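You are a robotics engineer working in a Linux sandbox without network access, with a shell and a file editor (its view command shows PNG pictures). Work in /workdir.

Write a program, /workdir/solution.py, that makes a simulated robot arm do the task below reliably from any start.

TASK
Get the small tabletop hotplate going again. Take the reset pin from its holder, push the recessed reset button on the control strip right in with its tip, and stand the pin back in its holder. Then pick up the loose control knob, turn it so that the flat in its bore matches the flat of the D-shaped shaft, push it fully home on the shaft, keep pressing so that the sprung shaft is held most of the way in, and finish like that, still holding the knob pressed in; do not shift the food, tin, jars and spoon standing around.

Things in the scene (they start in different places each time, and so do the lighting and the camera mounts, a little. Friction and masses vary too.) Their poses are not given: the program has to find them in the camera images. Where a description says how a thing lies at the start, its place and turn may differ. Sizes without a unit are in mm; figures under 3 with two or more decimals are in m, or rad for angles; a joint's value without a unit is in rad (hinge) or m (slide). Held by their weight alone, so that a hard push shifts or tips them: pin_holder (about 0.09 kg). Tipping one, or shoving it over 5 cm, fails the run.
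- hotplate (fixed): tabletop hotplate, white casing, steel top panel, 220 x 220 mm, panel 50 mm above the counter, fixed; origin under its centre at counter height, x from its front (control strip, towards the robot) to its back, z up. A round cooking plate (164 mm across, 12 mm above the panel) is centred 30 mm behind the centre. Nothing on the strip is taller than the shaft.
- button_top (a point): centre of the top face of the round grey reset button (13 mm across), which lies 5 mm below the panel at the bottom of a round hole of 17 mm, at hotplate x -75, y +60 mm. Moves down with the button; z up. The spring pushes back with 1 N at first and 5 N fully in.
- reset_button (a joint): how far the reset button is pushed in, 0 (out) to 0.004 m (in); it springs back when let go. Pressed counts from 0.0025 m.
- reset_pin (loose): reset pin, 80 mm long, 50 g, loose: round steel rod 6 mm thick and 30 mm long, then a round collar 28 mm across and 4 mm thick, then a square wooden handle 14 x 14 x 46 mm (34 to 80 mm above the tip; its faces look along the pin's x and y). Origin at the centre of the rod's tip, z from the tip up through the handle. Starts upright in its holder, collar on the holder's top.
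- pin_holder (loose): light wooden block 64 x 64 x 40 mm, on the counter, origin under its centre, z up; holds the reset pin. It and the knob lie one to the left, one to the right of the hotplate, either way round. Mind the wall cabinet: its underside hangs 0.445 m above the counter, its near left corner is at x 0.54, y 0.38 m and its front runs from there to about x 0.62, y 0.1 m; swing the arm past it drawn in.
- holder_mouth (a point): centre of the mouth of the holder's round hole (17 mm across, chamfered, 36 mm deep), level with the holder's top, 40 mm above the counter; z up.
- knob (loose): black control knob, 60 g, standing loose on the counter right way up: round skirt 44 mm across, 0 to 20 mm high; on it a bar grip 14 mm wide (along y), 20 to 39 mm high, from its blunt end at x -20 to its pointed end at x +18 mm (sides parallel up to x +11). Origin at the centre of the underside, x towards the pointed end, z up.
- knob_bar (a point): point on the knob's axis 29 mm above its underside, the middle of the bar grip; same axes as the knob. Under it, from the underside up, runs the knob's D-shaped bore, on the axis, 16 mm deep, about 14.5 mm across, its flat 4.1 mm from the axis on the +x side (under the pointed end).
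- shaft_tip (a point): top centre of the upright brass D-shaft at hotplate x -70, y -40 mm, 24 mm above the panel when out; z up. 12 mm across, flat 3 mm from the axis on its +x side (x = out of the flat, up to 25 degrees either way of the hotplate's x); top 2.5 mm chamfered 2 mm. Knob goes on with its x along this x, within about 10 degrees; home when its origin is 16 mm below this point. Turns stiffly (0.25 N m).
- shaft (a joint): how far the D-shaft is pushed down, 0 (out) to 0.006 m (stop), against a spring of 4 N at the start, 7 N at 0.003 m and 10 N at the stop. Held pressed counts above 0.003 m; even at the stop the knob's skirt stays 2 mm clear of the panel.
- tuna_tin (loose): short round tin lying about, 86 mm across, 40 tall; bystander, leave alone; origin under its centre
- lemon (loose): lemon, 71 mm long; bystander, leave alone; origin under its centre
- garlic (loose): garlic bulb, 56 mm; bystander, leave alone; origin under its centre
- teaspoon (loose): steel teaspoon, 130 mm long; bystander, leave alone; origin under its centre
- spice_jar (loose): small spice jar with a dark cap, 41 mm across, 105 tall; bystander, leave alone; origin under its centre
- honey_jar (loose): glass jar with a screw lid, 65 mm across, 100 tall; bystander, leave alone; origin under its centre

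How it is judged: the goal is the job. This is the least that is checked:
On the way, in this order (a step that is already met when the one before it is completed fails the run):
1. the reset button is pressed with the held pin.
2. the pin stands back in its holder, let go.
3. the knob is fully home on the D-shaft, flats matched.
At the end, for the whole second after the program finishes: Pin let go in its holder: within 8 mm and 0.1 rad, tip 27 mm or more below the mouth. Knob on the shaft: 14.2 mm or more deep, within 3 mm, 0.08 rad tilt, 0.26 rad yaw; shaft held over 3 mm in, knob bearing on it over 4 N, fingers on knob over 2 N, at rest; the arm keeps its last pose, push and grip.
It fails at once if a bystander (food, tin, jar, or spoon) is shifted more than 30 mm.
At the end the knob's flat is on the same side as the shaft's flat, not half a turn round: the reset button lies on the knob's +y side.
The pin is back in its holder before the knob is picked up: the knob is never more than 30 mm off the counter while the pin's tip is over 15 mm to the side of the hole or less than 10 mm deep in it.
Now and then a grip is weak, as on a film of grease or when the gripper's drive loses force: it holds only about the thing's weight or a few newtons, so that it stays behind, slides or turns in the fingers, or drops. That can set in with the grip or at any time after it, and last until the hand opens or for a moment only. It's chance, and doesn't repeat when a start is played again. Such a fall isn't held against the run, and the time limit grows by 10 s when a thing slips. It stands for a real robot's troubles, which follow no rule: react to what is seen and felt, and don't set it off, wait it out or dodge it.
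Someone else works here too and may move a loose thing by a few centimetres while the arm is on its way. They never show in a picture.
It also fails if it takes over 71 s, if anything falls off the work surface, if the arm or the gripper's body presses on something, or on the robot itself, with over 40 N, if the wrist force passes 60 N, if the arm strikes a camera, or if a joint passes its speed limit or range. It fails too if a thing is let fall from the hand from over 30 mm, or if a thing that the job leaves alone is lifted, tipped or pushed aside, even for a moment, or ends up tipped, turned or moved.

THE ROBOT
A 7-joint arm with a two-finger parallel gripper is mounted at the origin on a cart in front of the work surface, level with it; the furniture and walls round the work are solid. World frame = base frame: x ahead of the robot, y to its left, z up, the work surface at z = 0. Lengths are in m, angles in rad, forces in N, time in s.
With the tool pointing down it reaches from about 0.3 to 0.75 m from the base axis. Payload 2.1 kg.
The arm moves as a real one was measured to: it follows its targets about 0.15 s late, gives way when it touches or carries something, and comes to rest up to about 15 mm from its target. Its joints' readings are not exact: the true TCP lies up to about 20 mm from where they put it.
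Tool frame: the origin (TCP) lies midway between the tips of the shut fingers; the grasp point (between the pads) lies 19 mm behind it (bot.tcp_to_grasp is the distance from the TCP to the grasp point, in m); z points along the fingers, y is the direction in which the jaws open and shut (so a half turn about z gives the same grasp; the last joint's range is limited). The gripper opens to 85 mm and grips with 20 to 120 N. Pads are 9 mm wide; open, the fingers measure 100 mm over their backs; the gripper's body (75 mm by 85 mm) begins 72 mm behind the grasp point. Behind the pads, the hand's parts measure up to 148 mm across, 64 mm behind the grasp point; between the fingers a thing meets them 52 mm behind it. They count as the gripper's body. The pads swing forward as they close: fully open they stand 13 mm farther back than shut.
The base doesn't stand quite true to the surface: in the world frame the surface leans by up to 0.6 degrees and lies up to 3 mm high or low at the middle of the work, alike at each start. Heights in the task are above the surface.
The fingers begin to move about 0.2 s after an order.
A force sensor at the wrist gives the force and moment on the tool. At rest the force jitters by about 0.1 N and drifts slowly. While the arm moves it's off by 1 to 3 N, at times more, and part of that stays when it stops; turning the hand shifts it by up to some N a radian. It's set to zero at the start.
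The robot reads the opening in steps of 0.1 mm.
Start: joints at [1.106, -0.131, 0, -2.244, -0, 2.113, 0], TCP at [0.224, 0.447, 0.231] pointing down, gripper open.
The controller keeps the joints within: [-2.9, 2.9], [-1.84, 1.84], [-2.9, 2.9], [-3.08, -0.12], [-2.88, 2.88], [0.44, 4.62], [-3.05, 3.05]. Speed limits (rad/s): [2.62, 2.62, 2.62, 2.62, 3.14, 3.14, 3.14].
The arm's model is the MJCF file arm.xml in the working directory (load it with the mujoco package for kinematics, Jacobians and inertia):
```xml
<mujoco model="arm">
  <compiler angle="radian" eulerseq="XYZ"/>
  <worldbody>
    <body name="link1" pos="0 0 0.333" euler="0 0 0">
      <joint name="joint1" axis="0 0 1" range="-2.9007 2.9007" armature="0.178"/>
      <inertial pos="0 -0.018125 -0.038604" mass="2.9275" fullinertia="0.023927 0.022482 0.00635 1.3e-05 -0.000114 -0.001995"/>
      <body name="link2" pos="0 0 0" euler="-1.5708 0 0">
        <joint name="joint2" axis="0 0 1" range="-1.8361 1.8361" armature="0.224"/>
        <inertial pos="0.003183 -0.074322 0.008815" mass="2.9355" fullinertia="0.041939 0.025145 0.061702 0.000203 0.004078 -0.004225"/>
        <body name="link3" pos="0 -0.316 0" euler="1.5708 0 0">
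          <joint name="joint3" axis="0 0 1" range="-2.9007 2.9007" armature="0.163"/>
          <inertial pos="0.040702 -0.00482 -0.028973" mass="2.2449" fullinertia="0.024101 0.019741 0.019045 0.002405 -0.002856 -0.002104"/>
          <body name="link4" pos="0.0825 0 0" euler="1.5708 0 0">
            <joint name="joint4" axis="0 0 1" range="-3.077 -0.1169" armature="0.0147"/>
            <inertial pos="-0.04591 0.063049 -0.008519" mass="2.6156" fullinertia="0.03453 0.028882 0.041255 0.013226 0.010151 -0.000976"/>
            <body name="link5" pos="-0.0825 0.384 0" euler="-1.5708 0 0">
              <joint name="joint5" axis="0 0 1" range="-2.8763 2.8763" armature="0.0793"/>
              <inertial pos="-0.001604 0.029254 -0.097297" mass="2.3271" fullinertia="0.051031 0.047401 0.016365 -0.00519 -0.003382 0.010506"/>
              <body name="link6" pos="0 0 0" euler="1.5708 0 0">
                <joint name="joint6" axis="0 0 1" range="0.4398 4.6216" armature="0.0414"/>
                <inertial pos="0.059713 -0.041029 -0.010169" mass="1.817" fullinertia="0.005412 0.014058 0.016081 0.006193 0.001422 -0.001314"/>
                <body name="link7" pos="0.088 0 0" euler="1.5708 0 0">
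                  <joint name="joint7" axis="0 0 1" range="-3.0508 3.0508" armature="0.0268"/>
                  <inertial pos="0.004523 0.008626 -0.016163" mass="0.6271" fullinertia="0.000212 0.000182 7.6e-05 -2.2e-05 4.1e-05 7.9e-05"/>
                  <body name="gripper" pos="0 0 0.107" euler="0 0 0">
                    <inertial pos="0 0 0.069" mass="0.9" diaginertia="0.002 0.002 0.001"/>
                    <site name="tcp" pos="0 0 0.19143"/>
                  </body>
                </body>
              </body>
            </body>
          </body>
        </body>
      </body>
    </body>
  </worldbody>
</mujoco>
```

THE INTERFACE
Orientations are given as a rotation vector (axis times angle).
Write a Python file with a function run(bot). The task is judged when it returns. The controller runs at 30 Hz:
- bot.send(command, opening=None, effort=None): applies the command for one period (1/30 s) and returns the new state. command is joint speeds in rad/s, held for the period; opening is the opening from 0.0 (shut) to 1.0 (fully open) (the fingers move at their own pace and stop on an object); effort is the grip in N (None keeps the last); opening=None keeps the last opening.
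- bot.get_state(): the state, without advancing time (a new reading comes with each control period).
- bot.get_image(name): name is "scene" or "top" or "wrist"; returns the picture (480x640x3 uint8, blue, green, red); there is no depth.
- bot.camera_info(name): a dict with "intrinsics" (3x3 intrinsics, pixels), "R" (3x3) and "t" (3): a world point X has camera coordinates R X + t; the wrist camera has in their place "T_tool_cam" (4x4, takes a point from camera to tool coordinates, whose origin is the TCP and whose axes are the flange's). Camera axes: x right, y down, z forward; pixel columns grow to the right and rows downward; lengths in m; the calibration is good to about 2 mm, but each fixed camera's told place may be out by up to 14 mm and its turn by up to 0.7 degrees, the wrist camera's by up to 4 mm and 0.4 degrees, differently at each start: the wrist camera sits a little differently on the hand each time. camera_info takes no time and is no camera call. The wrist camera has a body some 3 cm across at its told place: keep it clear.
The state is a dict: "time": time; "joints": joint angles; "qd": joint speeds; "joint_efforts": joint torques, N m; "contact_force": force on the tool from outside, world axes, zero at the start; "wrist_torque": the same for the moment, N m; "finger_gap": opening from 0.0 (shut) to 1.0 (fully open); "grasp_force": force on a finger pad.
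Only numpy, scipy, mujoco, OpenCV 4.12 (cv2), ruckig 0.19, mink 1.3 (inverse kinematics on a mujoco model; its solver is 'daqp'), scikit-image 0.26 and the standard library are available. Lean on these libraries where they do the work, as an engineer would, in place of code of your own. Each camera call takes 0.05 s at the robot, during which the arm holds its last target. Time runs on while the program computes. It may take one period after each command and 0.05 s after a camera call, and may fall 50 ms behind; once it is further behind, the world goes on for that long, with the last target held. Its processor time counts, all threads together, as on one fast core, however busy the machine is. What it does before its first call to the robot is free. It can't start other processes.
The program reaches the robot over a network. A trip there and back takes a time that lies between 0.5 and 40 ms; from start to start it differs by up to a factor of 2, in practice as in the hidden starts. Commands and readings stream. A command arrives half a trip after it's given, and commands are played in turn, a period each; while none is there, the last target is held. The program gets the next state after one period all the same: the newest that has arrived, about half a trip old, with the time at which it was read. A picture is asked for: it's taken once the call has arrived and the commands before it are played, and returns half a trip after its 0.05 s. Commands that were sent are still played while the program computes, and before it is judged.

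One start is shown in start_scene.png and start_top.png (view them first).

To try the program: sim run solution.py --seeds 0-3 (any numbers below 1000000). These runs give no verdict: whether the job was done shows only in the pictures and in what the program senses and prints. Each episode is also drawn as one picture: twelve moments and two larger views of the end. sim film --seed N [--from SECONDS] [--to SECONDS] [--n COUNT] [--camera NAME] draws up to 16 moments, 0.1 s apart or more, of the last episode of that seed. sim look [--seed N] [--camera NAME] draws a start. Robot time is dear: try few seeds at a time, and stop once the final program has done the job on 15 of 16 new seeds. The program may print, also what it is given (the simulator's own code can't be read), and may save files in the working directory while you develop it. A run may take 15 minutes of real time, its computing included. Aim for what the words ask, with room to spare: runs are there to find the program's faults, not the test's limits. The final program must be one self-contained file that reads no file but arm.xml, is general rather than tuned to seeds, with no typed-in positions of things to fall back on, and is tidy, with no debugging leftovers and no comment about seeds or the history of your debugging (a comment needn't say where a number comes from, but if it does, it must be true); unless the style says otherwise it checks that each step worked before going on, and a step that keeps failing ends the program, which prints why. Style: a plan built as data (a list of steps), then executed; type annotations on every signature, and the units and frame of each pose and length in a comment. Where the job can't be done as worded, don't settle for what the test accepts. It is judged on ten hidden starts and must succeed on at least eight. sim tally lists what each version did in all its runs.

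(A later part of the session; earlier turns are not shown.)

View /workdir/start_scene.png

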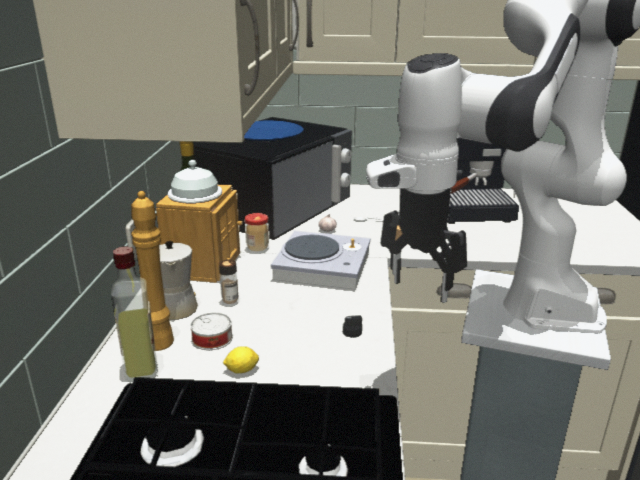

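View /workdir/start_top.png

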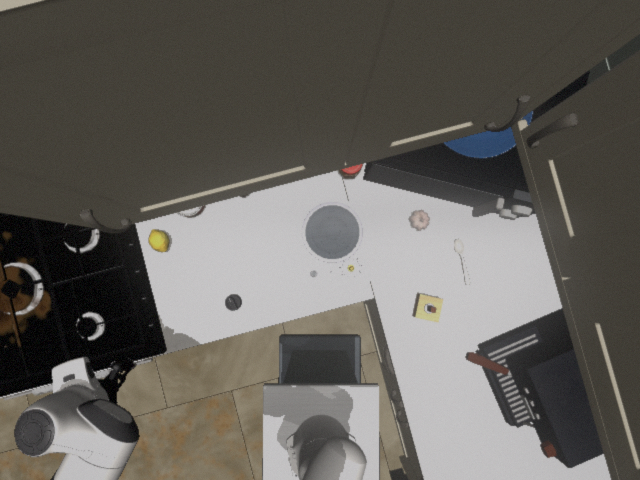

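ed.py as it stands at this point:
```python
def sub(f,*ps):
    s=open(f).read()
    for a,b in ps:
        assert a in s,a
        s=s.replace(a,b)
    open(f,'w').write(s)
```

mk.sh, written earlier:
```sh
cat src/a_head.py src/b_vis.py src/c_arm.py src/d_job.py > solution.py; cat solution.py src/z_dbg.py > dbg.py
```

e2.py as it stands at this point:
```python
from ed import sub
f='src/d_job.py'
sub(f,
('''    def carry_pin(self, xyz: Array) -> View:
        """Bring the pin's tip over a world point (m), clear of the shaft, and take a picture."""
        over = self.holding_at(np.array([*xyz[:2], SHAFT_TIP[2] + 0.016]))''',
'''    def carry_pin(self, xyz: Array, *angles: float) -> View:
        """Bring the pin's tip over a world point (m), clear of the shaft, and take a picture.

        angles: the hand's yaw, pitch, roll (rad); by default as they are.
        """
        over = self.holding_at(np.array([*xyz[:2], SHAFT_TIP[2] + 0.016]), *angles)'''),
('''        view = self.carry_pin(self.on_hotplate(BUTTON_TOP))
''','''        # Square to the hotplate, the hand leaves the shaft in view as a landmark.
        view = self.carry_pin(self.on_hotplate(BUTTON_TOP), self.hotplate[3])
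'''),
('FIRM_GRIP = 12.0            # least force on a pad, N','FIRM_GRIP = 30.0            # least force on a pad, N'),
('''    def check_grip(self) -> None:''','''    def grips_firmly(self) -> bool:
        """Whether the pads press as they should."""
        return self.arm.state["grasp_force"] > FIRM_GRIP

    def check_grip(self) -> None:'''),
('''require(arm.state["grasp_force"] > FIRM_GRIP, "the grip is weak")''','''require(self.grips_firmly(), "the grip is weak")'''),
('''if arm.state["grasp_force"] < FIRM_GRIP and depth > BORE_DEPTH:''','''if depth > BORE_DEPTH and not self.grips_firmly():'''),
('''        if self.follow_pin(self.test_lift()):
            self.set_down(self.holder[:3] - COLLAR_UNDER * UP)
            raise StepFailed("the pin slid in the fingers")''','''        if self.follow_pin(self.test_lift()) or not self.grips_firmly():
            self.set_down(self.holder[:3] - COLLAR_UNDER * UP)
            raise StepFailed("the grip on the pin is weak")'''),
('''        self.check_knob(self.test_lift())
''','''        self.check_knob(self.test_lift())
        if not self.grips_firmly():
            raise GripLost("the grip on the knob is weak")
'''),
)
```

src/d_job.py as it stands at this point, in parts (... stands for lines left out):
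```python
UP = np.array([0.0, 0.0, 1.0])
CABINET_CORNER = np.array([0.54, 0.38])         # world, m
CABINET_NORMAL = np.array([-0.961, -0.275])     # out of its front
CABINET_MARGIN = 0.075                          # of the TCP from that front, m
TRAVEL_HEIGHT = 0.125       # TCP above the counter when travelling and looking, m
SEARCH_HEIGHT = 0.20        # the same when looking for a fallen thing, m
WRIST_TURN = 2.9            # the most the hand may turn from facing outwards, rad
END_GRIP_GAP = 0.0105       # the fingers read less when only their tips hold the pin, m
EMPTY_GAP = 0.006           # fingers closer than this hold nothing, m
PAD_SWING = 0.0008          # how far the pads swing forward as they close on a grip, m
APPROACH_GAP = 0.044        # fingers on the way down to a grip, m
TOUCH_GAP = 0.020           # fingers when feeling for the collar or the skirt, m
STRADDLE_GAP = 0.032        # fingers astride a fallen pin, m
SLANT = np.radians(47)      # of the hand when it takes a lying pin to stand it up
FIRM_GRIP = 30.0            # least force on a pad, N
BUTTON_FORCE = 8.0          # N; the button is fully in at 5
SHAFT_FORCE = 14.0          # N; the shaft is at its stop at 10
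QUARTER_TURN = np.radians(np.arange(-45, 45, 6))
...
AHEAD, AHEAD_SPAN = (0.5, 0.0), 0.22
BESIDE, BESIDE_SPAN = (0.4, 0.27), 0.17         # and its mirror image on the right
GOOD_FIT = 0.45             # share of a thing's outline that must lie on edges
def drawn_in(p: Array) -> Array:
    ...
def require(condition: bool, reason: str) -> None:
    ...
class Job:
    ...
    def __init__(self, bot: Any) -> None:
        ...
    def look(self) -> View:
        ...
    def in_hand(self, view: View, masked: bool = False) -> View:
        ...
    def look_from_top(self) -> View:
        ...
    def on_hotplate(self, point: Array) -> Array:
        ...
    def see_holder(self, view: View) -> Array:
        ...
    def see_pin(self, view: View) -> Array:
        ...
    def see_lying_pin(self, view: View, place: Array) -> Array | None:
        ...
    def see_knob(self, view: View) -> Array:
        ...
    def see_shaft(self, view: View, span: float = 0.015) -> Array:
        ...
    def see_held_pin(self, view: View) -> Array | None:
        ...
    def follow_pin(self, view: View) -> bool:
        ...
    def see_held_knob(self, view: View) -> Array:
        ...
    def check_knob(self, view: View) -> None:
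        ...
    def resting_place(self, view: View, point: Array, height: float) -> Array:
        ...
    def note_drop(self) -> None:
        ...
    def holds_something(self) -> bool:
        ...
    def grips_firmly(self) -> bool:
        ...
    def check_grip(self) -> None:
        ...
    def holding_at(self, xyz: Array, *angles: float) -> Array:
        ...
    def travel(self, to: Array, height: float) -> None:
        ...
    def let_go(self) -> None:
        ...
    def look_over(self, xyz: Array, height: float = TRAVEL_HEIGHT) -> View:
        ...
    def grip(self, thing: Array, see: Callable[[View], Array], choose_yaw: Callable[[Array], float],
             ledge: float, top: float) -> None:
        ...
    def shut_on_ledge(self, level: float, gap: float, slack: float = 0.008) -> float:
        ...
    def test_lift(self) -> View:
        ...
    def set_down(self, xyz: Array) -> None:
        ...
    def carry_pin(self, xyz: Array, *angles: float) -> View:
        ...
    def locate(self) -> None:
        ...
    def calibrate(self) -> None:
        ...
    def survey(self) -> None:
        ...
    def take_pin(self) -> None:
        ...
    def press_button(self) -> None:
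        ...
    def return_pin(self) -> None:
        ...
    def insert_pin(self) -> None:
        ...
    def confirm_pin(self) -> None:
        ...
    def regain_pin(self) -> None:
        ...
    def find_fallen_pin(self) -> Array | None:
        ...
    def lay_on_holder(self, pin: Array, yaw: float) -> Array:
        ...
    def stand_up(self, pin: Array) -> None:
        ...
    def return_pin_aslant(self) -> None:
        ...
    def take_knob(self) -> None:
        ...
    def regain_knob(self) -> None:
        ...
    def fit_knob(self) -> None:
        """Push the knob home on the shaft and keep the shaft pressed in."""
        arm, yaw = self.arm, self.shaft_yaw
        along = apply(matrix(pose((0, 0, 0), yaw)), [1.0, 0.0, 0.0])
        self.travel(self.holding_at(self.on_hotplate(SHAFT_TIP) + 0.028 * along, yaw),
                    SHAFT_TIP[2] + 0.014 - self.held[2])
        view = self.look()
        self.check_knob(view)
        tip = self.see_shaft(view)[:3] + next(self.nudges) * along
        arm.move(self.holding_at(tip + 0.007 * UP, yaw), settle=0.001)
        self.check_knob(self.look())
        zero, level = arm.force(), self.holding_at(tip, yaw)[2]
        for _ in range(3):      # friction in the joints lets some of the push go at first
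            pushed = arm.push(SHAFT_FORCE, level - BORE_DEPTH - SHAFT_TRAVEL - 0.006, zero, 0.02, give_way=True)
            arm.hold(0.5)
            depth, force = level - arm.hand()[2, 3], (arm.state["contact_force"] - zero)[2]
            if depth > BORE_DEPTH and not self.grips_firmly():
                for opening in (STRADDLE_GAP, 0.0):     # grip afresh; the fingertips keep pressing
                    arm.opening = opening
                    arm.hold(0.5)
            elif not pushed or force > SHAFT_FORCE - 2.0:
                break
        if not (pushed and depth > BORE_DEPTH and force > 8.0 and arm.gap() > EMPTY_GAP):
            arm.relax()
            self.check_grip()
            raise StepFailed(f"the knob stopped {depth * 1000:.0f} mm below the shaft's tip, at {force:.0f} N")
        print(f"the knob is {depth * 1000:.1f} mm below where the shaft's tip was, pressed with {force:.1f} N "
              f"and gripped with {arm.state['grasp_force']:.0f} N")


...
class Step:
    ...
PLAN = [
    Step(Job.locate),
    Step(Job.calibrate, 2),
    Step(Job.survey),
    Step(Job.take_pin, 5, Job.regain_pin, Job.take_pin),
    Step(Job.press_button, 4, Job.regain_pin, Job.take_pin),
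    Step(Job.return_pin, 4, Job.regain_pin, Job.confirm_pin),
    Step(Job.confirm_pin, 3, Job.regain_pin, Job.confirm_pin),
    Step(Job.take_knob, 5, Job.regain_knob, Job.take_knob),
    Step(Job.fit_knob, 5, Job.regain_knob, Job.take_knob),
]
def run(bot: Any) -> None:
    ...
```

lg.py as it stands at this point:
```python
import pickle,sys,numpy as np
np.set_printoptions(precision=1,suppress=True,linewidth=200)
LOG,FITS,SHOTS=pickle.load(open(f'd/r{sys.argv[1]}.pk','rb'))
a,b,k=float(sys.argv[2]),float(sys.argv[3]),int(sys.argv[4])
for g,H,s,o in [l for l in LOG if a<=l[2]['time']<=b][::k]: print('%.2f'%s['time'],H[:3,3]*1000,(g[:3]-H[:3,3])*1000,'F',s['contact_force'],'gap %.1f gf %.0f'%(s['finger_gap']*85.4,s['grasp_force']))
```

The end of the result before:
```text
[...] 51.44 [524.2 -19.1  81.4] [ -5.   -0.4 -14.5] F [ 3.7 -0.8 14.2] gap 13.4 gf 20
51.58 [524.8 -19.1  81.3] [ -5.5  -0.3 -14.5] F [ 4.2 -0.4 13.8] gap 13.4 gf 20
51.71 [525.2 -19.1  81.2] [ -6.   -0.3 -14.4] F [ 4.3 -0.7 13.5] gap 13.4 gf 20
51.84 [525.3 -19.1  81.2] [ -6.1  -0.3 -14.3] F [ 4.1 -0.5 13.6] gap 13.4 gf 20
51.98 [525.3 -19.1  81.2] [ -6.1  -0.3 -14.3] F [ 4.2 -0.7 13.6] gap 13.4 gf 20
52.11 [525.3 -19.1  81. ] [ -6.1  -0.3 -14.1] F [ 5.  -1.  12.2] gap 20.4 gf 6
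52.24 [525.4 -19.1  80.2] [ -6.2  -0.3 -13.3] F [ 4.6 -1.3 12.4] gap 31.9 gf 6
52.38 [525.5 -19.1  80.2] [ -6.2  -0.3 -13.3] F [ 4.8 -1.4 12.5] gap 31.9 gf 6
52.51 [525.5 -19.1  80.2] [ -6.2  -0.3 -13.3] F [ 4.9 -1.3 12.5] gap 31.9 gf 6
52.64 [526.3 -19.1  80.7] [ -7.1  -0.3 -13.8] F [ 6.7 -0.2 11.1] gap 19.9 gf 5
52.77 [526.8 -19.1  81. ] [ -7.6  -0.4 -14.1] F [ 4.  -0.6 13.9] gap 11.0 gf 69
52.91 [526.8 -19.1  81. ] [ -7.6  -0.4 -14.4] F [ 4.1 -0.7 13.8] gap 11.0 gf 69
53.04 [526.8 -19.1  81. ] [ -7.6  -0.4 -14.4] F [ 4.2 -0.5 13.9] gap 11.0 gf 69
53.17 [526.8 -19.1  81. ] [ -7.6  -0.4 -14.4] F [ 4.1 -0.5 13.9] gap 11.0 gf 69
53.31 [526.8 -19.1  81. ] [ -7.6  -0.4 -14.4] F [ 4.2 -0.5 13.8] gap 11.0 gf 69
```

```bash
cd /workdir && python lg.py 55389 33.8 35.8 3; python - <<'EOF'
import pickle,numpy as np
from scipy.spatial.transform import Rotation as R
np.set_printoptions(precision=1,suppress=True,linewidth=200)
for t in ['17627','05797','64699','01427','55389']:
    L,F,S=pickle.load(open(f'd/r{t}.pk','rb'))
    print(t)
    n=len(L)
    for l in L[n-(125 if t=='55389' else 80)::8]:
        H=l[1]; print('  %.2f'%l[2]['time'],H[:3,3]*1000,np.degrees(R.from_matrix(H[:3,:3]).as_euler('ZYX')),l[2]['contact_force'],l[2]['wrist_torque']*10,'%.1f %.0f'%(l[2]['finger_gap']*85.4,l[2]['grasp_force']))
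EOF
```

View /workdir/pics/film_38_20.png

```text
33.80 [395.6 330.   40.1] [-0.1  0.  -3. ] F [ 5.4 -4.4  0.5] gap 20.0 gf 0
33.90 [395.6 329.1  38.8] [-0.1  0.9 -4.5] F [ 5.  -4.6  0.5] gap 20.0 gf 0
34.00 [395.5 328.6  35.6] [ 0.   1.4 -4.5] F [ 6.  -4.7 -0.1] gap 20.0 gf 0
34.10 [395.4 328.8  31.7] [ 0.2  1.2 -2.4] F [ 5.4 -4.4  0.1] gap 20.0 gf 0
34.20 [395.3 329.   28.5] [ 0.2  1.  -1. ] F [ 5.7 -4.1  0.3] gap 20.0 gf 0
34.30 [395.9 329.5  28.3] [-0.4  0.5 -1.6] F [ 4.4 -4.4  2.8] gap 20.0 gf 1
34.40 [396.  329.5  28.3] [-0.  -0.   1.5] F [ 4.4 -4.3  2.5] gap 20.0 gf 1
34.50 [396.  329.6  29.1] [-0.1 -0.1  0.7] F [ 5.  -4.1 -0.2] gap 20.0 gf 0
34.60 [396.1 329.6  30.2] [-0.2 -0.1 -0.4] F [ 4.6 -4.7  4. ] gap 13.0 gf 18
34.70 [396.2 329.7  30.8] [-0.3 -0.2 -0.9] F [ 5.3 -3.9 -0.1] gap 10.9 gf 60
34.86 [395.8 329.4  30.4] [ 0.1  0.1 -0.4] F [ 5.1 -4.6 -0.5] gap 13.3 gf 14
34.96 [395.8 329.4  30.4] [0.1 0.2 2.5] F [ 5.  -4.7 -0.7] gap 13.7 gf 7
35.06 [395.7 329.3  32.7] [0.2 0.2 6.5] F [ 5.2 -4.2 -1. ] gap 13.7 gf 7
35.16 [395.8 329.4  39.3] [0.1 0.1 5.9] F [ 4.9 -4.9  0.1] gap 13.7 gf 7
35.26 [395.8 329.2  46.5] [0.1 0.3 1.2] F [ 5.2 -5.   0.2] gap 13.7 gf 7
35.36 [395.6 328.9  49.3] [ 0.3  0.6 -1.5] F [ 4.9 -4.1  0.2] gap 13.7 gf 7
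35.46 [395.4 328.7  48.7] [ 0.5  0.8 -0.9] F [ 5.2 -4.1 -1. ] gap 13.7 gf 7
35.56 [395.2 328.6  47.8] [0.7 0.9 0.1] F [ 5.  -4.  -0.6] gap 13.7 gf 7
35.66 [395.4 328.8  47.3] [0.5 0.7 0.5] F [ 5.7 -3.9 -0.8] gap 13.7 gf 7
17627
  34.66 [509.9 -25.2 109.8] [-12.8  -0.2   0.1] [-1.5  1.4 -0.8] [ 0.3 -0.2  0.2] 10.9 60
  34.98 [509.7 -25.2 109.1] [-12.8  -0.1   0. ] [-1.1  1.6  0.1] [ 0.3 -0.3  0.1] 10.9 60
  35.25 [509.4 -25.2 104. ] [-12.8   0.1   0. ] [-1.3  2.  -0.7] [ 0.4 -0.2  0.2] 10.9 60
  35.52 [509.9 -25.4  97.8] [-12.8   0.1  -0. ] [-1.2  1.5 -0.6] [ 0.4 -0.1  0.2] 10.9 60
  35.78 [509.9 -25.2  92.8] [-12.8  -0.    0. ] [-1.7  1.1 -0.2] [ 0.4 -0.1  0.2] 10.9 60
  36.05 [510.  -25.3  87.8] [-12.9  -0.    0. ] [-2.6  1.4  3.1] [1.2 3.3 0.3] 10.9 61
  36.32 [509.9 -25.2  86.7] [-12.9  -0.1   0. ] [-2.4  1.5  4.7] [0.8 2.7 0.3] 10.9 61
  36.58 [509.9 -25.2  84. ] [-12.9  -0.1   0. ] [-4.3  1.5 10.5] [0.7 8.5 0.4] 10.9 62
  36.85 [509.8 -25.2  83.9] [-12.9  -0.1   0. ] [-3.8  1.2 14. ] [0.7 7.7 0.1] 10.9 62
  37.12 [509.8 -25.2  83.9] [-12.9  -0.1   0. ] [-3.2  1.4 13.5] [0.6 5.8 0.2] 10.9 62
05797
  35.51 [503.9 -41.9 109.4] [-19.   -0.2  -0. ] [ 0.3  1.4 -0.7] [ 0.8 -0.3  0.5] 10.9 60
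  35.83 [504.2 -42.  109. ] [-19.   -0.1  -0. ] [ 0.1  1.8 -1.2] [ 1.  -0.1  0.6] 10.9 60
  36.10 [503.9 -42.1 104.7] [-19.    0.1  -0.1] [ 0.   1.  -0.4] [ 0.8 -0.2  0.3] 10.9 60
  36.37 [504.4 -42.1  98.1] [-19.    0.1  -0. ] [ 0.1  1.3 -0.3] [ 1.  -0.3  0.5] 10.9 60
  36.63 [504.5 -42.1  93.1] [-19.  -0.   0.] [-0.2  1.5 -0.3] [ 1.  -0.3  0.5] 10.9 60
  36.90 [504.7 -41.9  87.9] [-19.   0.   0.] [-0.5  1.6  2.9] [0.8 3.1 0.5] 10.9 61
  37.17 [504.6 -41.9  86.9] [-19.   -0.1   0.1] [-0.4  1.6  4.5] [1.7 2.6 0.5] 10.9 61
  37.43 [504.7 -41.9  84. ] [-19.   -0.1   0. ] [-2.8  1.9 10.1] [2.1 8.7 0.4] 10.9 62
  37.70 [504.6 -41.9  83.8] [-19.   -0.1   0. ] [-2.8  2.  13.9] [2.7 8.4 0.4] 10.9 62
  37.97 [504.4 -41.9  83.9] [-19.   -0.2   0.1] [-1.   2.3 11.2] [2.5 2.7 0.5] 10.9 62
64699
  35.27 [ 461.8 -116.3  110.1] [11.2 -0.1 -0.1] [-0.1 -0.  -0.6] [ 0.3 -0.1 -0.1] 10.9 60
  35.61 [ 461.4 -116.2  108.8] [11.2  0.  -0. ] [-0.4  0.3  0.2] [ 0.3 -0.2 -0. ] 10.9 60
  35.88 [ 461.3 -116.   102.3] [11.2  0.1  0. ] [-0.6  0.8 -0.6] [ 0.3 -0.1 -0.1] 10.9 60
  36.14 [ 462.  -115.9   96.6] [11.1  0.   0. ] [-0.3  0.4 -0.6] [ 0.3 -0.2  0.1] 10.9 60
  36.41 [ 461.9 -115.7   91.5] [11.1 -0.1  0. ] [-0.8  0.3 -0.4] [ 0.4 -0.1 -0.1] 10.9 60
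  36.67 [ 462.  -115.7   87.6] [11.2 -0.   0. ] [-1.7  1.   4. ] [ 1.5  3.7 -0.2] 10.9 61
  36.94 [ 462.  -115.7   86. ] [11.2 -0.1 -0.1] [-1.1  1.1  6.2] [ 1.6  2.8 -0.1] 10.9 61
  37.21 [ 462.1 -115.7   84. ] [11.1 -0.1 -0. ] [-2.7  1.9 11.7] [ 3.2  8.9 -0.2] 10.9 62
  37.48 [ 461.9 -115.6   83.9] [11.1 -0.1 -0. ] [-2.2  1.7 14. ] [ 2.8  7.1 -0.2] 10.9 62
  37.74 [ 461.9 -115.6   83.9] [11.1 -0.1 -0. ] [-2.2  1.7 14.3] [ 2.7  6.9 -0.1] 10.9 62
01427
  43.65 [454.1 -31.9 109.7] [-24.1  -0.1   0.1] [ 0.6 -1.9 -0.3] [ 1.1 -0.2 -0.6] 10.9 60
  43.98 [453.9 -32.  109.2] [-24.1  -0.    0. ] [ 1.  -2.  -0.4] [ 1.1 -0.1 -0.7] 10.9 60
  44.24 [453.3 -32.3 103.2] [-24.    0.1  -0. ] [ 0.8 -2.1 -0.1] [ 1.1 -0.3 -0.8] 10.9 60
  44.51 [454.1 -32.2  97.3] [-24.    0.1  -0. ] [ 0.6 -2.3 -0.4] [ 1.3 -0.3 -0.6] 10.9 60
  44.77 [454.1 -32.1  92.2] [-24.  -0.   0.] [ 0.7 -2.1 -0.1] [ 1.1 -0.3 -0.7] 10.9 60
  45.04 [454.1 -32.1  87.5] [-24.  -0.   0.] [-0.2 -2.6  3.4] [ 1.4  3.3 -0.8] 10.9 61
  45.31 [454.  -32.1  86.2] [-24.1  -0.1   0. ] [-0.6 -1.9  5. ] [ 3.   3.3 -0.7] 10.9 61
  45.58 [454.1 -32.1  83.9] [-24.1  -0.1   0. ] [-2.2 -1.4 12. ] [ 3.1  9.6 -0.7] 10.9 62
  45.84 [454.  -32.1  83.8] [-24.1  -0.1   0. ] [-1.8 -1.6 14.2] [ 3.1  8.2 -0.7] 10.9 62
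  46.11 [453.9 -32.1  83.8] [-24.1  -0.1   0. ] [-1.1 -1.6 13.9] [ 3.2  6.4 -0.7] 10.9 62
55389
  49.27 [518.9 -19.4 108.2] [1.1 0.  0. ] [ 4.  -0.8 -0.8] [ 0.3 -0.5  0.9] 13.0 20
  49.54 [519.1 -19.3 101.3] [1.1 0.1 0. ] [ 4.5 -1.3 -0. ] [ 0.2 -0.5  1. ] 13.0 20
  49.81 [519.3 -19.4  96.3] [ 1.1 -0.   0. ] [ 4.2 -0.9  0.4] [ 0.3 -0.5  0.9] 13.0 20
  50.08 [519.2 -19.3  91.1] [ 1.1 -0.   0. ] [ 4.4 -1.  -0.5] [ 0.3 -0.4  0.9] 13.0 20
  50.34 [519.9 -19.3  87. ] [ 1.1 -0.1  0. ] [ 3.9 -0.5  2. ] [1.9 0.3 0.9] 13.0 21
  50.61 [520.3 -19.2  85.1] [ 1.  -0.1  0. ] [ 3.3 -1.6  4.8] [0.3 1.6 0.9] 13.0 23
  50.88 [520.5 -19.2  82.2] [ 1.1 -0.1  0. ] [ 3.1 -1.4  7.6] [0.3 2.7 1. ] 13.3 21
  51.14 [522.3 -19.2  81.7] [ 1.  -0.4  0. ] [ 3.9 -0.2 12.4] [2.3 2.1 1. ] 13.3 21
  51.41 [524.1 -19.1  81.4] [ 1.  -0.4 -0. ] [ 3.8 -0.7 14.2] [0.9 1.5 1. ] 13.4 20
  51.67 [525.  -19.1  81.3] [ 1.  -0.5 -0. ] [ 4.5 -0.7 13. ] [ 1.5 -1.8  0.9] 13.4 20
  51.94 [525.3 -19.1  81.2] [ 1.  -0.5 -0. ] [ 4.2 -0.6 13.7] [ 1.7 -0.6  0.9] 13.4 20
  52.21 [525.3 -19.1  80.2] [ 1.  -0.4  0. ] [ 4.4 -1.2 13.8] [ 0.3 -1.8  0.9] 31.7 7
  52.48 [525.5 -19.1  80.2] [ 1.  -0.4  0. ] [ 4.9 -1.2 12.4] [ 0.6 -2.2  1. ] 31.9 6
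  52.74 [526.8 -19.1  81. ] [ 1.  -0.5 -0. ] [ 4.  -0.7 13.7] [1.8 0.3 0.8] 11.0 69
  53.01 [526.8 -19.1  81. ] [ 1.  -0.5 -0. ] [ 4.2 -0.5 13.9] [ 2.2 -0.3  0.7] 11.0 69
  53.27 [526.8 -19.1  81. ] [ 1.  -0.5 -0. ] [ 4.2 -0.4 13.8] [ 2.2 -0.2  0.7] 11.0 69
```

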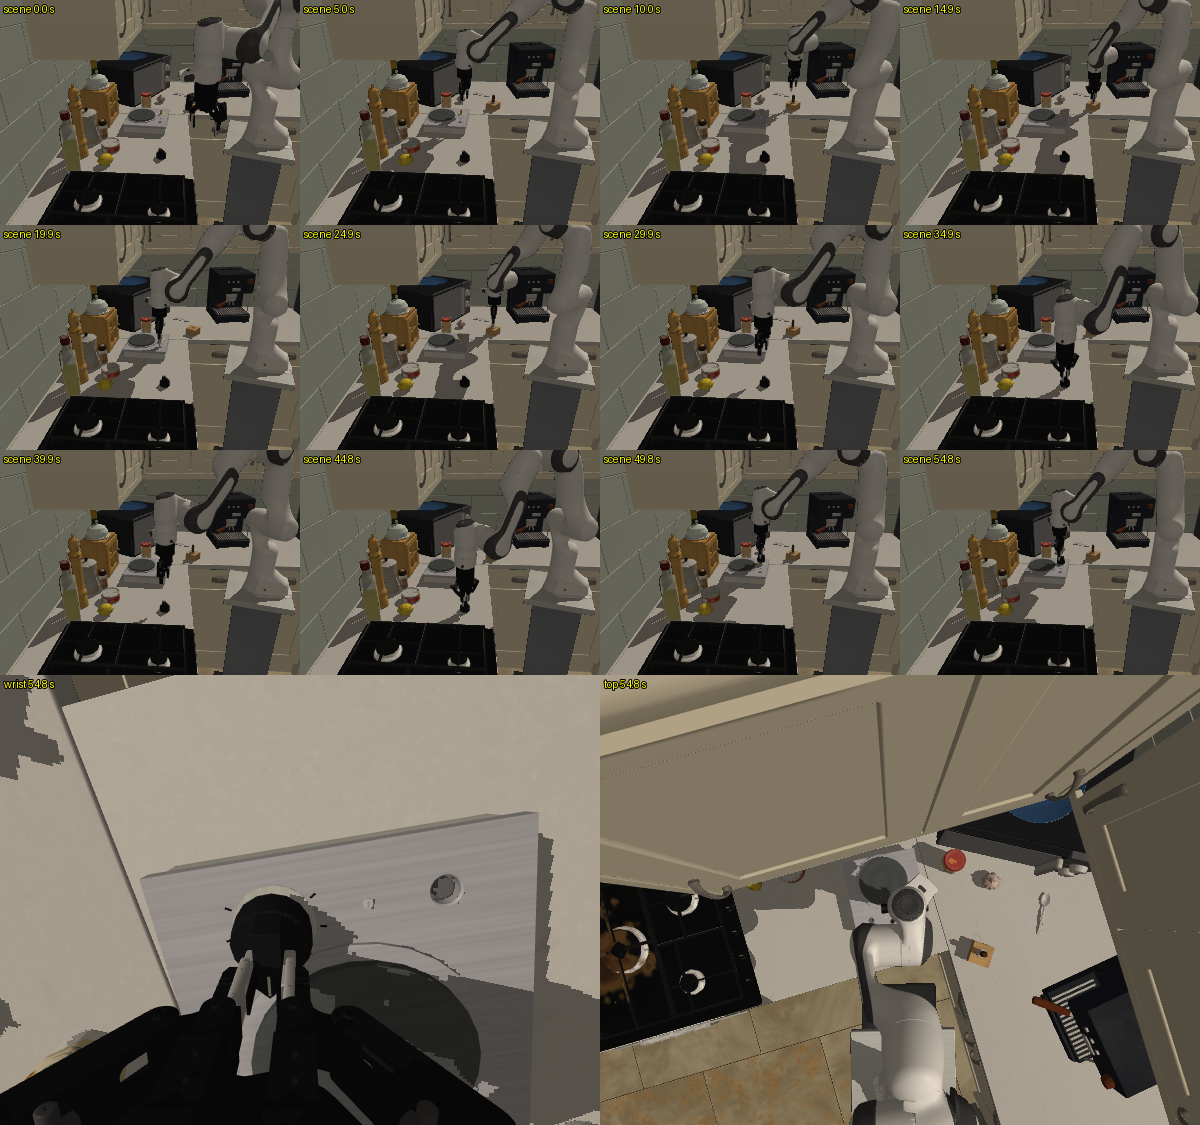

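```bash
cd /workdir && cat > e3.py <<'EOF'
from ed import sub
f='src/d_job.py'
sub(f,
('''        for _ in range(3):      # friction in the joints lets some of the push go at first
            pushed = arm.push(SHAFT_FORCE, level - BORE_DEPTH - SHAFT_TRAVEL - 0.006, zero, 0.02, give_way=True)
''','''        # The chamfer may guide the knob in; deeper down the hand keeps its line, as a weak grip would slide.
        if not arm.push(SHAFT_FORCE, level - 0.012, zero, 0.02, give_way=True):
            arm.relax()
        for _ in range(3):      # friction in the joints lets some of the push go at first
            pushed = arm.push(SHAFT_FORCE, level - BORE_DEPTH - SHAFT_TRAVEL - 0.006, zero, 0.02)
'''))
EOF
python e3.py; sh mk.sh; cat > wk.txt <<'EOF'
_fk=Job.fit_knob
_h=Arm.hold
def hold(self,s):
    if self.opening>0: self.effort=60.0
    _h(self,s)
def fk(self):
    self.arm.effort=20.0; Arm.hold=hold; _fk(self); _h(self.arm,1.0)
fk.__name__='fit_knob'
PLAN[-1]=Step(fk,5,Job.regain_knob,Job.take_knob)
EOF
cat > tl.py <<'EOF'
import pickle,sys,numpy as np
from scipy.spatial.transform import Rotation as R
np.set_printoptions(precision=1,suppress=True,linewidth=200)
L,F,S=pickle.load(open(f'd/r{sys.argv[1]}.pk','rb'))
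for l in L[-int(sys.argv[2])::int(sys.argv[3])]:
    H=l[1]; print('  %.2f'%l[2]['time'],H[:3,3]*1000,(l[0][:3]-H[:3,3])*1000,np.degrees(R.from_matrix(H[:3,:3]).as_euler('ZYX')),l[2]['contact_force'],l[2]['wrist_torque']*10,'%.1f %.0f'%(l[2]['finger_gap']*85.4,l[2]['grasp_force']))
EOF
cat dbg.py wk.txt > weak.py; sim run weak.py --seeds 20; python tl.py 55389 165 4
```

```text
seed 20: ran (54.54 s, 0.51 s of it while the program computed)
  peaks (forces smoothed over 0.04 s; joint_speed as a share of its limit): {'wrist_N': 13.52, 'joint_speed': 0.51}; upsets: ['knob was moved 26 mm at 0.6 s']
  printed:
    0.0 s: locate done
    3.8 s: calibrate done
    7.6 s: survey done
    15.7 s: take_pin done
    the pin's tip is 8.8 mm below the panel
    20.6 s: press_button done
    26.0 s: return_pin done
    27.6 s: confirm_pin done
    35.5 s: take_knob failed: it slipped out of the fingers
    39.1 s: regain_knob done
    45.9 s: take_knob done
    the knob is 19.6 mm below where the shaft's tip was, pressed with 14.5 N and gripped with 62 N
    53.2 s: fit_knob done
    tag 55389 lean [24.5 12.6  0. ] hotplate [580.4  32.7   7.8 185.1] shaft 1 knob [396.6 327.6   6.6] -42 holder [ 381.  -251.    48.1]
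    support brate 0.53 held_knob 0.75 held_pin 0.93 holder 0.89 knob 0.81 pin 0.67 shaft 0.98 ey 0.86
seed 20 drawn, picture: /workdir/pics/film_39_20.png
1 run
  47.65 [517.1  28.8 117.9] [  9.6 -19.1  -0.5] [-8.2 -0.3  0.1] [ 3.4 -2.   0.6] [-1.3 -0.5  1. ] 10.9 60
  47.78 [534.5  -2.6 117.5] [ 7.4 -8.1 -0.1] [-3.3 -0.3 -0. ] [ 5.1 -3.   0.3] [-1.3 -0.8  0.9] 10.9 60
  47.92 [547.2 -15.  117.2] [ 0.5 -1.6  0.1] [ 0.8 -0.1 -0. ] [ 4.3 -2.2  0.3] [-0.6 -1.6  0.9] 10.9 60
  48.05 [549.2 -16.6 117.1] [-1.1 -0.3  0.2] [1.7 0.  0. ] [ 4.2 -1.1  0.1] [ 0.4 -0.7  0.9] 10.9 60
  48.18 [548.2 -16.5 116.8] [-0.1 -0.4  0.6] [1.5 0.1 0. ] [ 4.  -1.5 -0.7] [ 0.1 -0.5  0.9] 10.9 60
  48.38 [548.  -16.5 117.2] [-0.1 -0.4  0.1] [1.4 0.1 0. ] [ 3.9 -1.4 -0.1] [ 0.3 -0.5  1. ] 10.9 60
  48.51 [547.4 -16.5 117.1] [-4.5 -0.9 -1. ] [1.3 0.  0. ] [ 4.5 -1.4  0.1] [ 0.3 -1.1  0.9] 10.9 60
  48.64 [539.5 -17.6 114.8] [-8.3 -0.8 -1.5] [1.2 0.1 0. ] [ 4.3 -1.6 -0.8] [ 0.5 -1.   0.9] 10.9 60
  48.77 [526.1 -19.2 111.5] [-4.6 -0.1 -0.6] [1.  0.1 0.1] [ 4.  -1.8 -0.8] [0.2 0.  0.8] 10.9 60
  48.91 [518.6 -19.4 110.3] [ 0.8 -0.1  0.1] [ 1.  -0.1  0.1] [ 3.5 -0.9 -0.4] [0.3 0.4 1. ] 10.9 60
  49.04 [519.2 -19.1 110.9] [ 0.3 -0.4 -0.6] [ 1.  -0.2  0.1] [ 3.9 -1.5 -0.1] [ 0.3 -0.5  1. ] 10.9 60
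  49.17 [519.7 -18.9 111.1] [-0.2 -0.6 -0.7] [ 1.1 -0.2  0.1] [ 4.3 -1.3 -0.2] [ 0.3 -0.4  1. ] 10.9 60
  49.37 [519.3 -19.  110.5] [ 0.2 -0.5 -0.8] [ 1.1 -0.1  0. ] [ 4.6 -1.2 -0.5] [ 0.3 -0.5  1. ] 10.9 60
  49.50 [519.2 -19.  110. ] [ 0.3 -0.4 -3. ] [ 1.1 -0.1  0. ] [ 4.2 -1.4 -0.1] [ 0.3 -0.4  1. ] 10.9 60
  49.63 [519.  -19.1 107.2] [ 0.5 -0.4 -2.8] [1.1 0.1 0. ] [ 4.4 -1.  -0.2] [ 0.4 -0.4  1. ] 10.9 60
  49.77 [519.1 -19.  103.5] [ 0.4 -0.5 -1.9] [1.1 0.1 0. ] [ 4.4 -0.6 -0.2] [ 0.4 -0.6  1. ] 10.9 60
  49.90 [519.4 -19.1 100.5] [ 0.1 -0.3 -1.4] [1.1 0.1 0. ] [ 4.  -1.2 -0.1] [ 0.3 -0.5  0.8] 10.9 60
  50.03 [519.5 -19.3  97.9] [-0.  -0.2 -1.6] [ 1.1  0.  -0. ] [ 4.2 -0.9 -0.7] [ 0.4 -0.5  0.9] 10.9 60
  50.17 [519.5 -19.2  95.5] [ 0.  -0.3 -1.8] [ 1.1 -0.  -0. ] [ 4.  -0.8 -0.4] [ 0.4 -0.4  0.9] 10.9 60
  50.30 [519.4 -19.2  92.9] [ 0.1 -0.3 -1.9] [ 1.1 -0.   0. ] [ 4.4 -0.9 -0.7] [ 0.5 -0.5  0.9] 10.9 60
  50.43 [519.4 -19.2  90.2] [-0.   0.   0.7] [ 1.1 -0.   0. ] [ 3.8 -1.3 -0.5] [ 0.3 -0.5  0.9] 10.9 60
  50.57 [519.3 -19.1  88.7] [ 0.1 -0.1 -0.5] [1.1 0.  0. ] [ 4.1 -1.3 -0.3] [ 0.4 -0.5  0.9] 10.9 60
  50.70 [519.6 -19.   88.1] [-0.2 -0.2 -2.5] [ 1. -0. -0.] [ 3.4 -0.9  3.1] [0.9 1.5 0.9] 10.9 61
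  50.83 [519.6 -19.   87.8] [-0.2 -0.2 -4.9] [ 1.  -0.1 -0. ] [ 3.1 -1.2  3.6] [1.  2.6 0.9] 10.9 61
  50.97 [519.6 -18.9  87. ] [-0.2 -0.3 -6.7] [ 1.  -0.1  0. ] [ 3.2 -1.2  4.8] [0.2 2.4 0.9] 10.9 61
  51.10 [519.6 -18.9  85.4] [-0.2 -0.3 -7.8] [ 1.  -0.1  0. ] [ 3.2 -1.1  6.6] [0.2 3.6 1. ] 10.9 61
  51.23 [519.6 -18.9  84. ] [-0.2 -0.3 -9.1] [ 1.  -0.1  0. ] [ 3.  -1.4  8.1] [0.  4.7 0.9] 10.9 61
  51.37 [519.6 -18.9  83.8] [ -0.2  -0.3 -11. ] [ 1.1 -0.1  0. ] [ 1.5 -1.1 11.8] [0.6 8.3 0.9] 10.9 62
  51.50 [519.6 -18.9  83.8] [ -0.2  -0.3 -12.7] [ 1.1 -0.1  0. ] [ 1.7 -0.9 12.5] [0.6 7.9 0.9] 10.9 62
  51.63 [519.6 -18.9  83.7] [ -0.2  -0.3 -13.6] [ 1.1 -0.1  0. ] [ 1.7 -1.  13.5] [0.7 8.1 1. ] 10.9 62
  51.77 [519.6 -18.9  83.7] [ -0.2  -0.3 -14. ] [ 1.1 -0.1  0. ] [ 1.6 -1.  13.9] [0.6 8.2 1. ] 10.9 62
  51.90 [519.6 -18.9  83.7] [ -0.2  -0.3 -14. ] [ 1.1 -0.1  0. ] [ 1.5 -0.9 13.9] [0.5 8.1 0.9] 10.9 62
  52.03 [519.6 -18.9  83.7] [ -0.2  -0.3 -14. ] [ 1.1 -0.1  0. ] [ 1.6 -0.9 13.9] [0.6 8.1 0.9] 10.9 62
  52.17 [519.6 -18.9  83.7] [ -0.2  -0.3 -14. ] [ 1.1 -0.1  0. ] [ 1.7 -0.9 13.9] [0.6 8.1 0.9] 10.9 62
  52.30 [519.6 -18.9  83.7] [ -0.2  -0.3 -14. ] [ 1.1 -0.1  0. ] [ 1.6 -1.  13.9] [0.5 8.2 0.9] 10.9 62
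  52.43 [519.6 -18.9  83.7] [ -0.2  -0.3 -14. ] [ 1.1 -0.1  0. ] [ 1.6 -1.  13.9] [0.6 8.2 0.9] 10.9 62
  52.57 [519.6 -18.9  83.7] [ -0.2  -0.3 -14. ] [ 1.1 -0.1  0. ] [ 1.7 -0.9 14. ] [0.5 8.1 1. ] 10.9 62
  52.70 [519.6 -18.9  83.7] [ -0.2  -0.3 -14. ] [ 1.1 -0.1  0. ] [ 1.7 -0.9 13.9] [0.6 8.2 0.9] 10.9 62
  52.83 [519.6 -18.9  83.7] [ -0.2  -0.3 -14. ] [ 1.1 -0.1  0. ] [ 1.7 -1.  13.9] [0.6 8.1 0.9] 10.9 62
  52.97 [519.6 -18.9  83.7] [ -0.2  -0.3 -14. ] [ 1.1 -0.1  0. ] [ 1.7 -1.  14. ] [0.6 8.1 0.9] 10.9 62
  53.10 [519.6 -18.9  83.7] [ -0.2  -0.3 -14. ] [ 1.1 -0.1  0. ] [ 1.7 -1.1 13.9] [0.6 8.2 0.9] 10.9 62
  53.23 [519.6 -18.9  83.7] [ -0.2  -0.3 -14. ] [ 1.1 -0.1  0. ] [ 1.7 -1.  13.9] [0.5 8.  0.9] 10.9 62
```

```bash
cd /workdir && python lg.py 55389 33.9 35.6 2; echo; python lg.py 55389 44.3 47.6 5
```

```text
33.90 [395.5 328.7  37. ] [-0.1  1.3 -4. ] F [ 5.  -4.7  0.4] gap 20.0 gf 0
33.97 [395.4 328.7  34.6] [ 0.1  1.4 -3.3] F [ 5.1 -4.4 -0. ] gap 20.0 gf 0
34.03 [395.3 328.8  32.3] [ 0.1  1.3 -2.1] F [ 5.6 -4.1  0.1] gap 20.0 gf 0
34.10 [395.4 328.9  30.4] [ 0.1  1.1 -1.3] F [ 5.4 -4.3 -0. ] gap 20.0 gf 0
34.17 [395.4 329.1  29. ] [ 0.   1.  -1.1] F [ 5.2 -4.   0.2] gap 20.0 gf 0
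34.23 [395.7 329.3  28.3] [-0.2  0.7 -1.4] F [ 3.7 -5.4  5.2] gap 20.0 gf 3
34.30 [395.9 329.5  28.3] [-0.5  0.5 -1.6] F [ 4.4 -4.5  2.6] gap 20.0 gf 1
34.37 [395.9 329.6  28.3] [-0.  -0.   1.5] F [ 4.3 -4.5  2.5] gap 20.0 gf 1
34.43 [395.9 329.6  28.5] [-0.  -0.   1.3] F [ 4.9 -4.  -0.4] gap 20.0 gf 0
34.50 [396.  329.6  29.1] [-0.1 -0.1  0.7] F [ 5.  -4.1 -0.1] gap 20.0 gf 0
34.57 [396.  329.6  29.8] [-0.1 -0.1 -0. ] F [ 5.2 -3.9  0.1] gap 17.6 gf 0
34.63 [396.1 329.7  30.6] [-0.2 -0.1 -0.8] F [ 5.1 -4.5  0.2] gap 10.9 gf 60
34.70 [396.1 329.7  30.7] [-0.2 -0.1 -0.9] F [ 5.2 -4.  -0.3] gap 10.9 gf 60
34.83 [395.9 329.5  30.4] [ 0.   0.1 -0.6] F [ 4.9 -4.5  0.6] gap 10.9 gf 61
34.89 [395.9 329.5  30.4] [0.  0.1 0.1] F [ 4.9 -4.6  1.1] gap 10.9 gf 61
34.96 [395.9 329.5  30.5] [0.  0.  2.3] F [ 5.2 -4.6 -0.8] gap 10.9 gf 60
35.02 [395.7 329.5  31.5] [0.2 0.1 5.4] F [ 5.4 -4.2 -1.4] gap 10.9 gf 60
35.09 [395.7 329.5  34.5] [0.2 0.1 6.9] F [ 4.5 -4.2 -0.7] gap 10.9 gf 60
35.16 [395.8 329.5  39.3] [0.2 0.  6. ] F [ 4.9 -4.9  0.1] gap 10.9 gf 60
35.23 [395.8 329.4  44.3] [0.1 0.1 3. ] F [ 4.9 -4.8  0.3] gap 13.5 gf 9
35.29 [395.8 329.2  48. ] [ 0.1  0.3 -0.2] F [ 5.2 -4.   0.8] gap 13.7 gf 5
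35.36 [395.7 329.1  49.3] [ 0.2  0.5 -1.5] F [ 4.9 -4.   0.4] gap 13.7 gf 4
35.42 [395.6 329.   49.1] [ 0.3  0.6 -1.3] F [ 5.1 -4.  -0.1] gap 5.1 gf 0
35.55 [395.4 328.9  48.3] [ 0.5  0.7 -0.5] F [ 5. -4.  0.] gap 0.0 gf 0

44.33 [396.2 327.2  28.3] [-0.   0.1 -1.4] F [ 5.3 -4.1  1.9] gap 20.0 gf 1
44.49 [396.3 327.3  28.3] [ 0.  -0.   1.5] F [ 4.6 -4.8  3. ] gap 20.0 gf 1
44.66 [396.3 327.4  29.5] [-0.  -0.2  0.3] F [ 5.  -4.   0.5] gap 20.0 gf 0
44.83 [396.4 327.4  30.6] [-0.  -0.2 -0.8] F [ 5.2 -4.4 -0.6] gap 10.9 gf 60
45.05 [396.2 327.3  30.4] [ 0.1 -0.   1. ] F [ 4.9 -4.3  1.3] gap 10.9 gf 61
45.22 [396.1 327.2  34.5] [0.2 0.1 6.9] F [ 5.6 -4.4 -0.8] gap 10.9 gf 60
45.38 [396.2 327.1  46.3] [0.1 0.2 1.3] F [ 5.3 -4.7  0.2] gap 10.9 gf 60
45.55 [395.9 326.7  49. ] [ 0.4  0.6 -1.1] F [ 5.4 -4.2 -0.5] gap 10.9 gf 60
45.72 [395.7 326.5  47.5] [0.6 0.8 0.3] F [ 5.2 -4.  -0.5] gap 10.9 gf 60
45.95 [396.  326.8  47.4] [0.4 0.5 1.1] F [ 5.7 -4.3 -0.5] gap 10.9 gf 60
46.12 [396.4 327.1  50.5] [-0.1  0.2  9.6] F [ 5.9 -4.1 -1.1] gap 10.9 gf 60
46.28 [397.3 327.5  72.1] [-0.9 -0.2 14.2] F [ 5.1 -2.9 -1. ] gap 10.9 gf 60
46.45 [396.4 327.3 102.8] [-0.1  0.   7.3] F [ 5.2 -3.4  0.6] gap 10.9 gf 60
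46.62 [395.2 326.3 118. ] [ 2.7 -0.6 -0.7] F [ 5.  -3.7  0.8] gap 10.9 gf 60
46.78 [400.7 320.3 116.8] [ 11.4 -10.9   0.5] F [ 3.8 -1.9 -0.8] gap 10.9 gf 60
46.95 [423.9 291.  116.6] [ 10.1 -24.5   0.7] F [ 4.3 -2.2  1. ] gap 10.9 gf 60
47.12 [447.6 234.1 116.8] [  8.4 -30.1   0.5] F [ 4.8 -4.   0.9] gap 10.9 gf 60
47.28 [468.6 167.6 116.8] [  9.5 -30.3   0.5] F [ 4.2 -4.   0. ] gap 10.9 gf 60
47.45 [490.  102.2 117.5] [ 10.2 -30.8  -0.2] F [ 4.4 -2.9 -0.1] gap 10.9 gf 60
```

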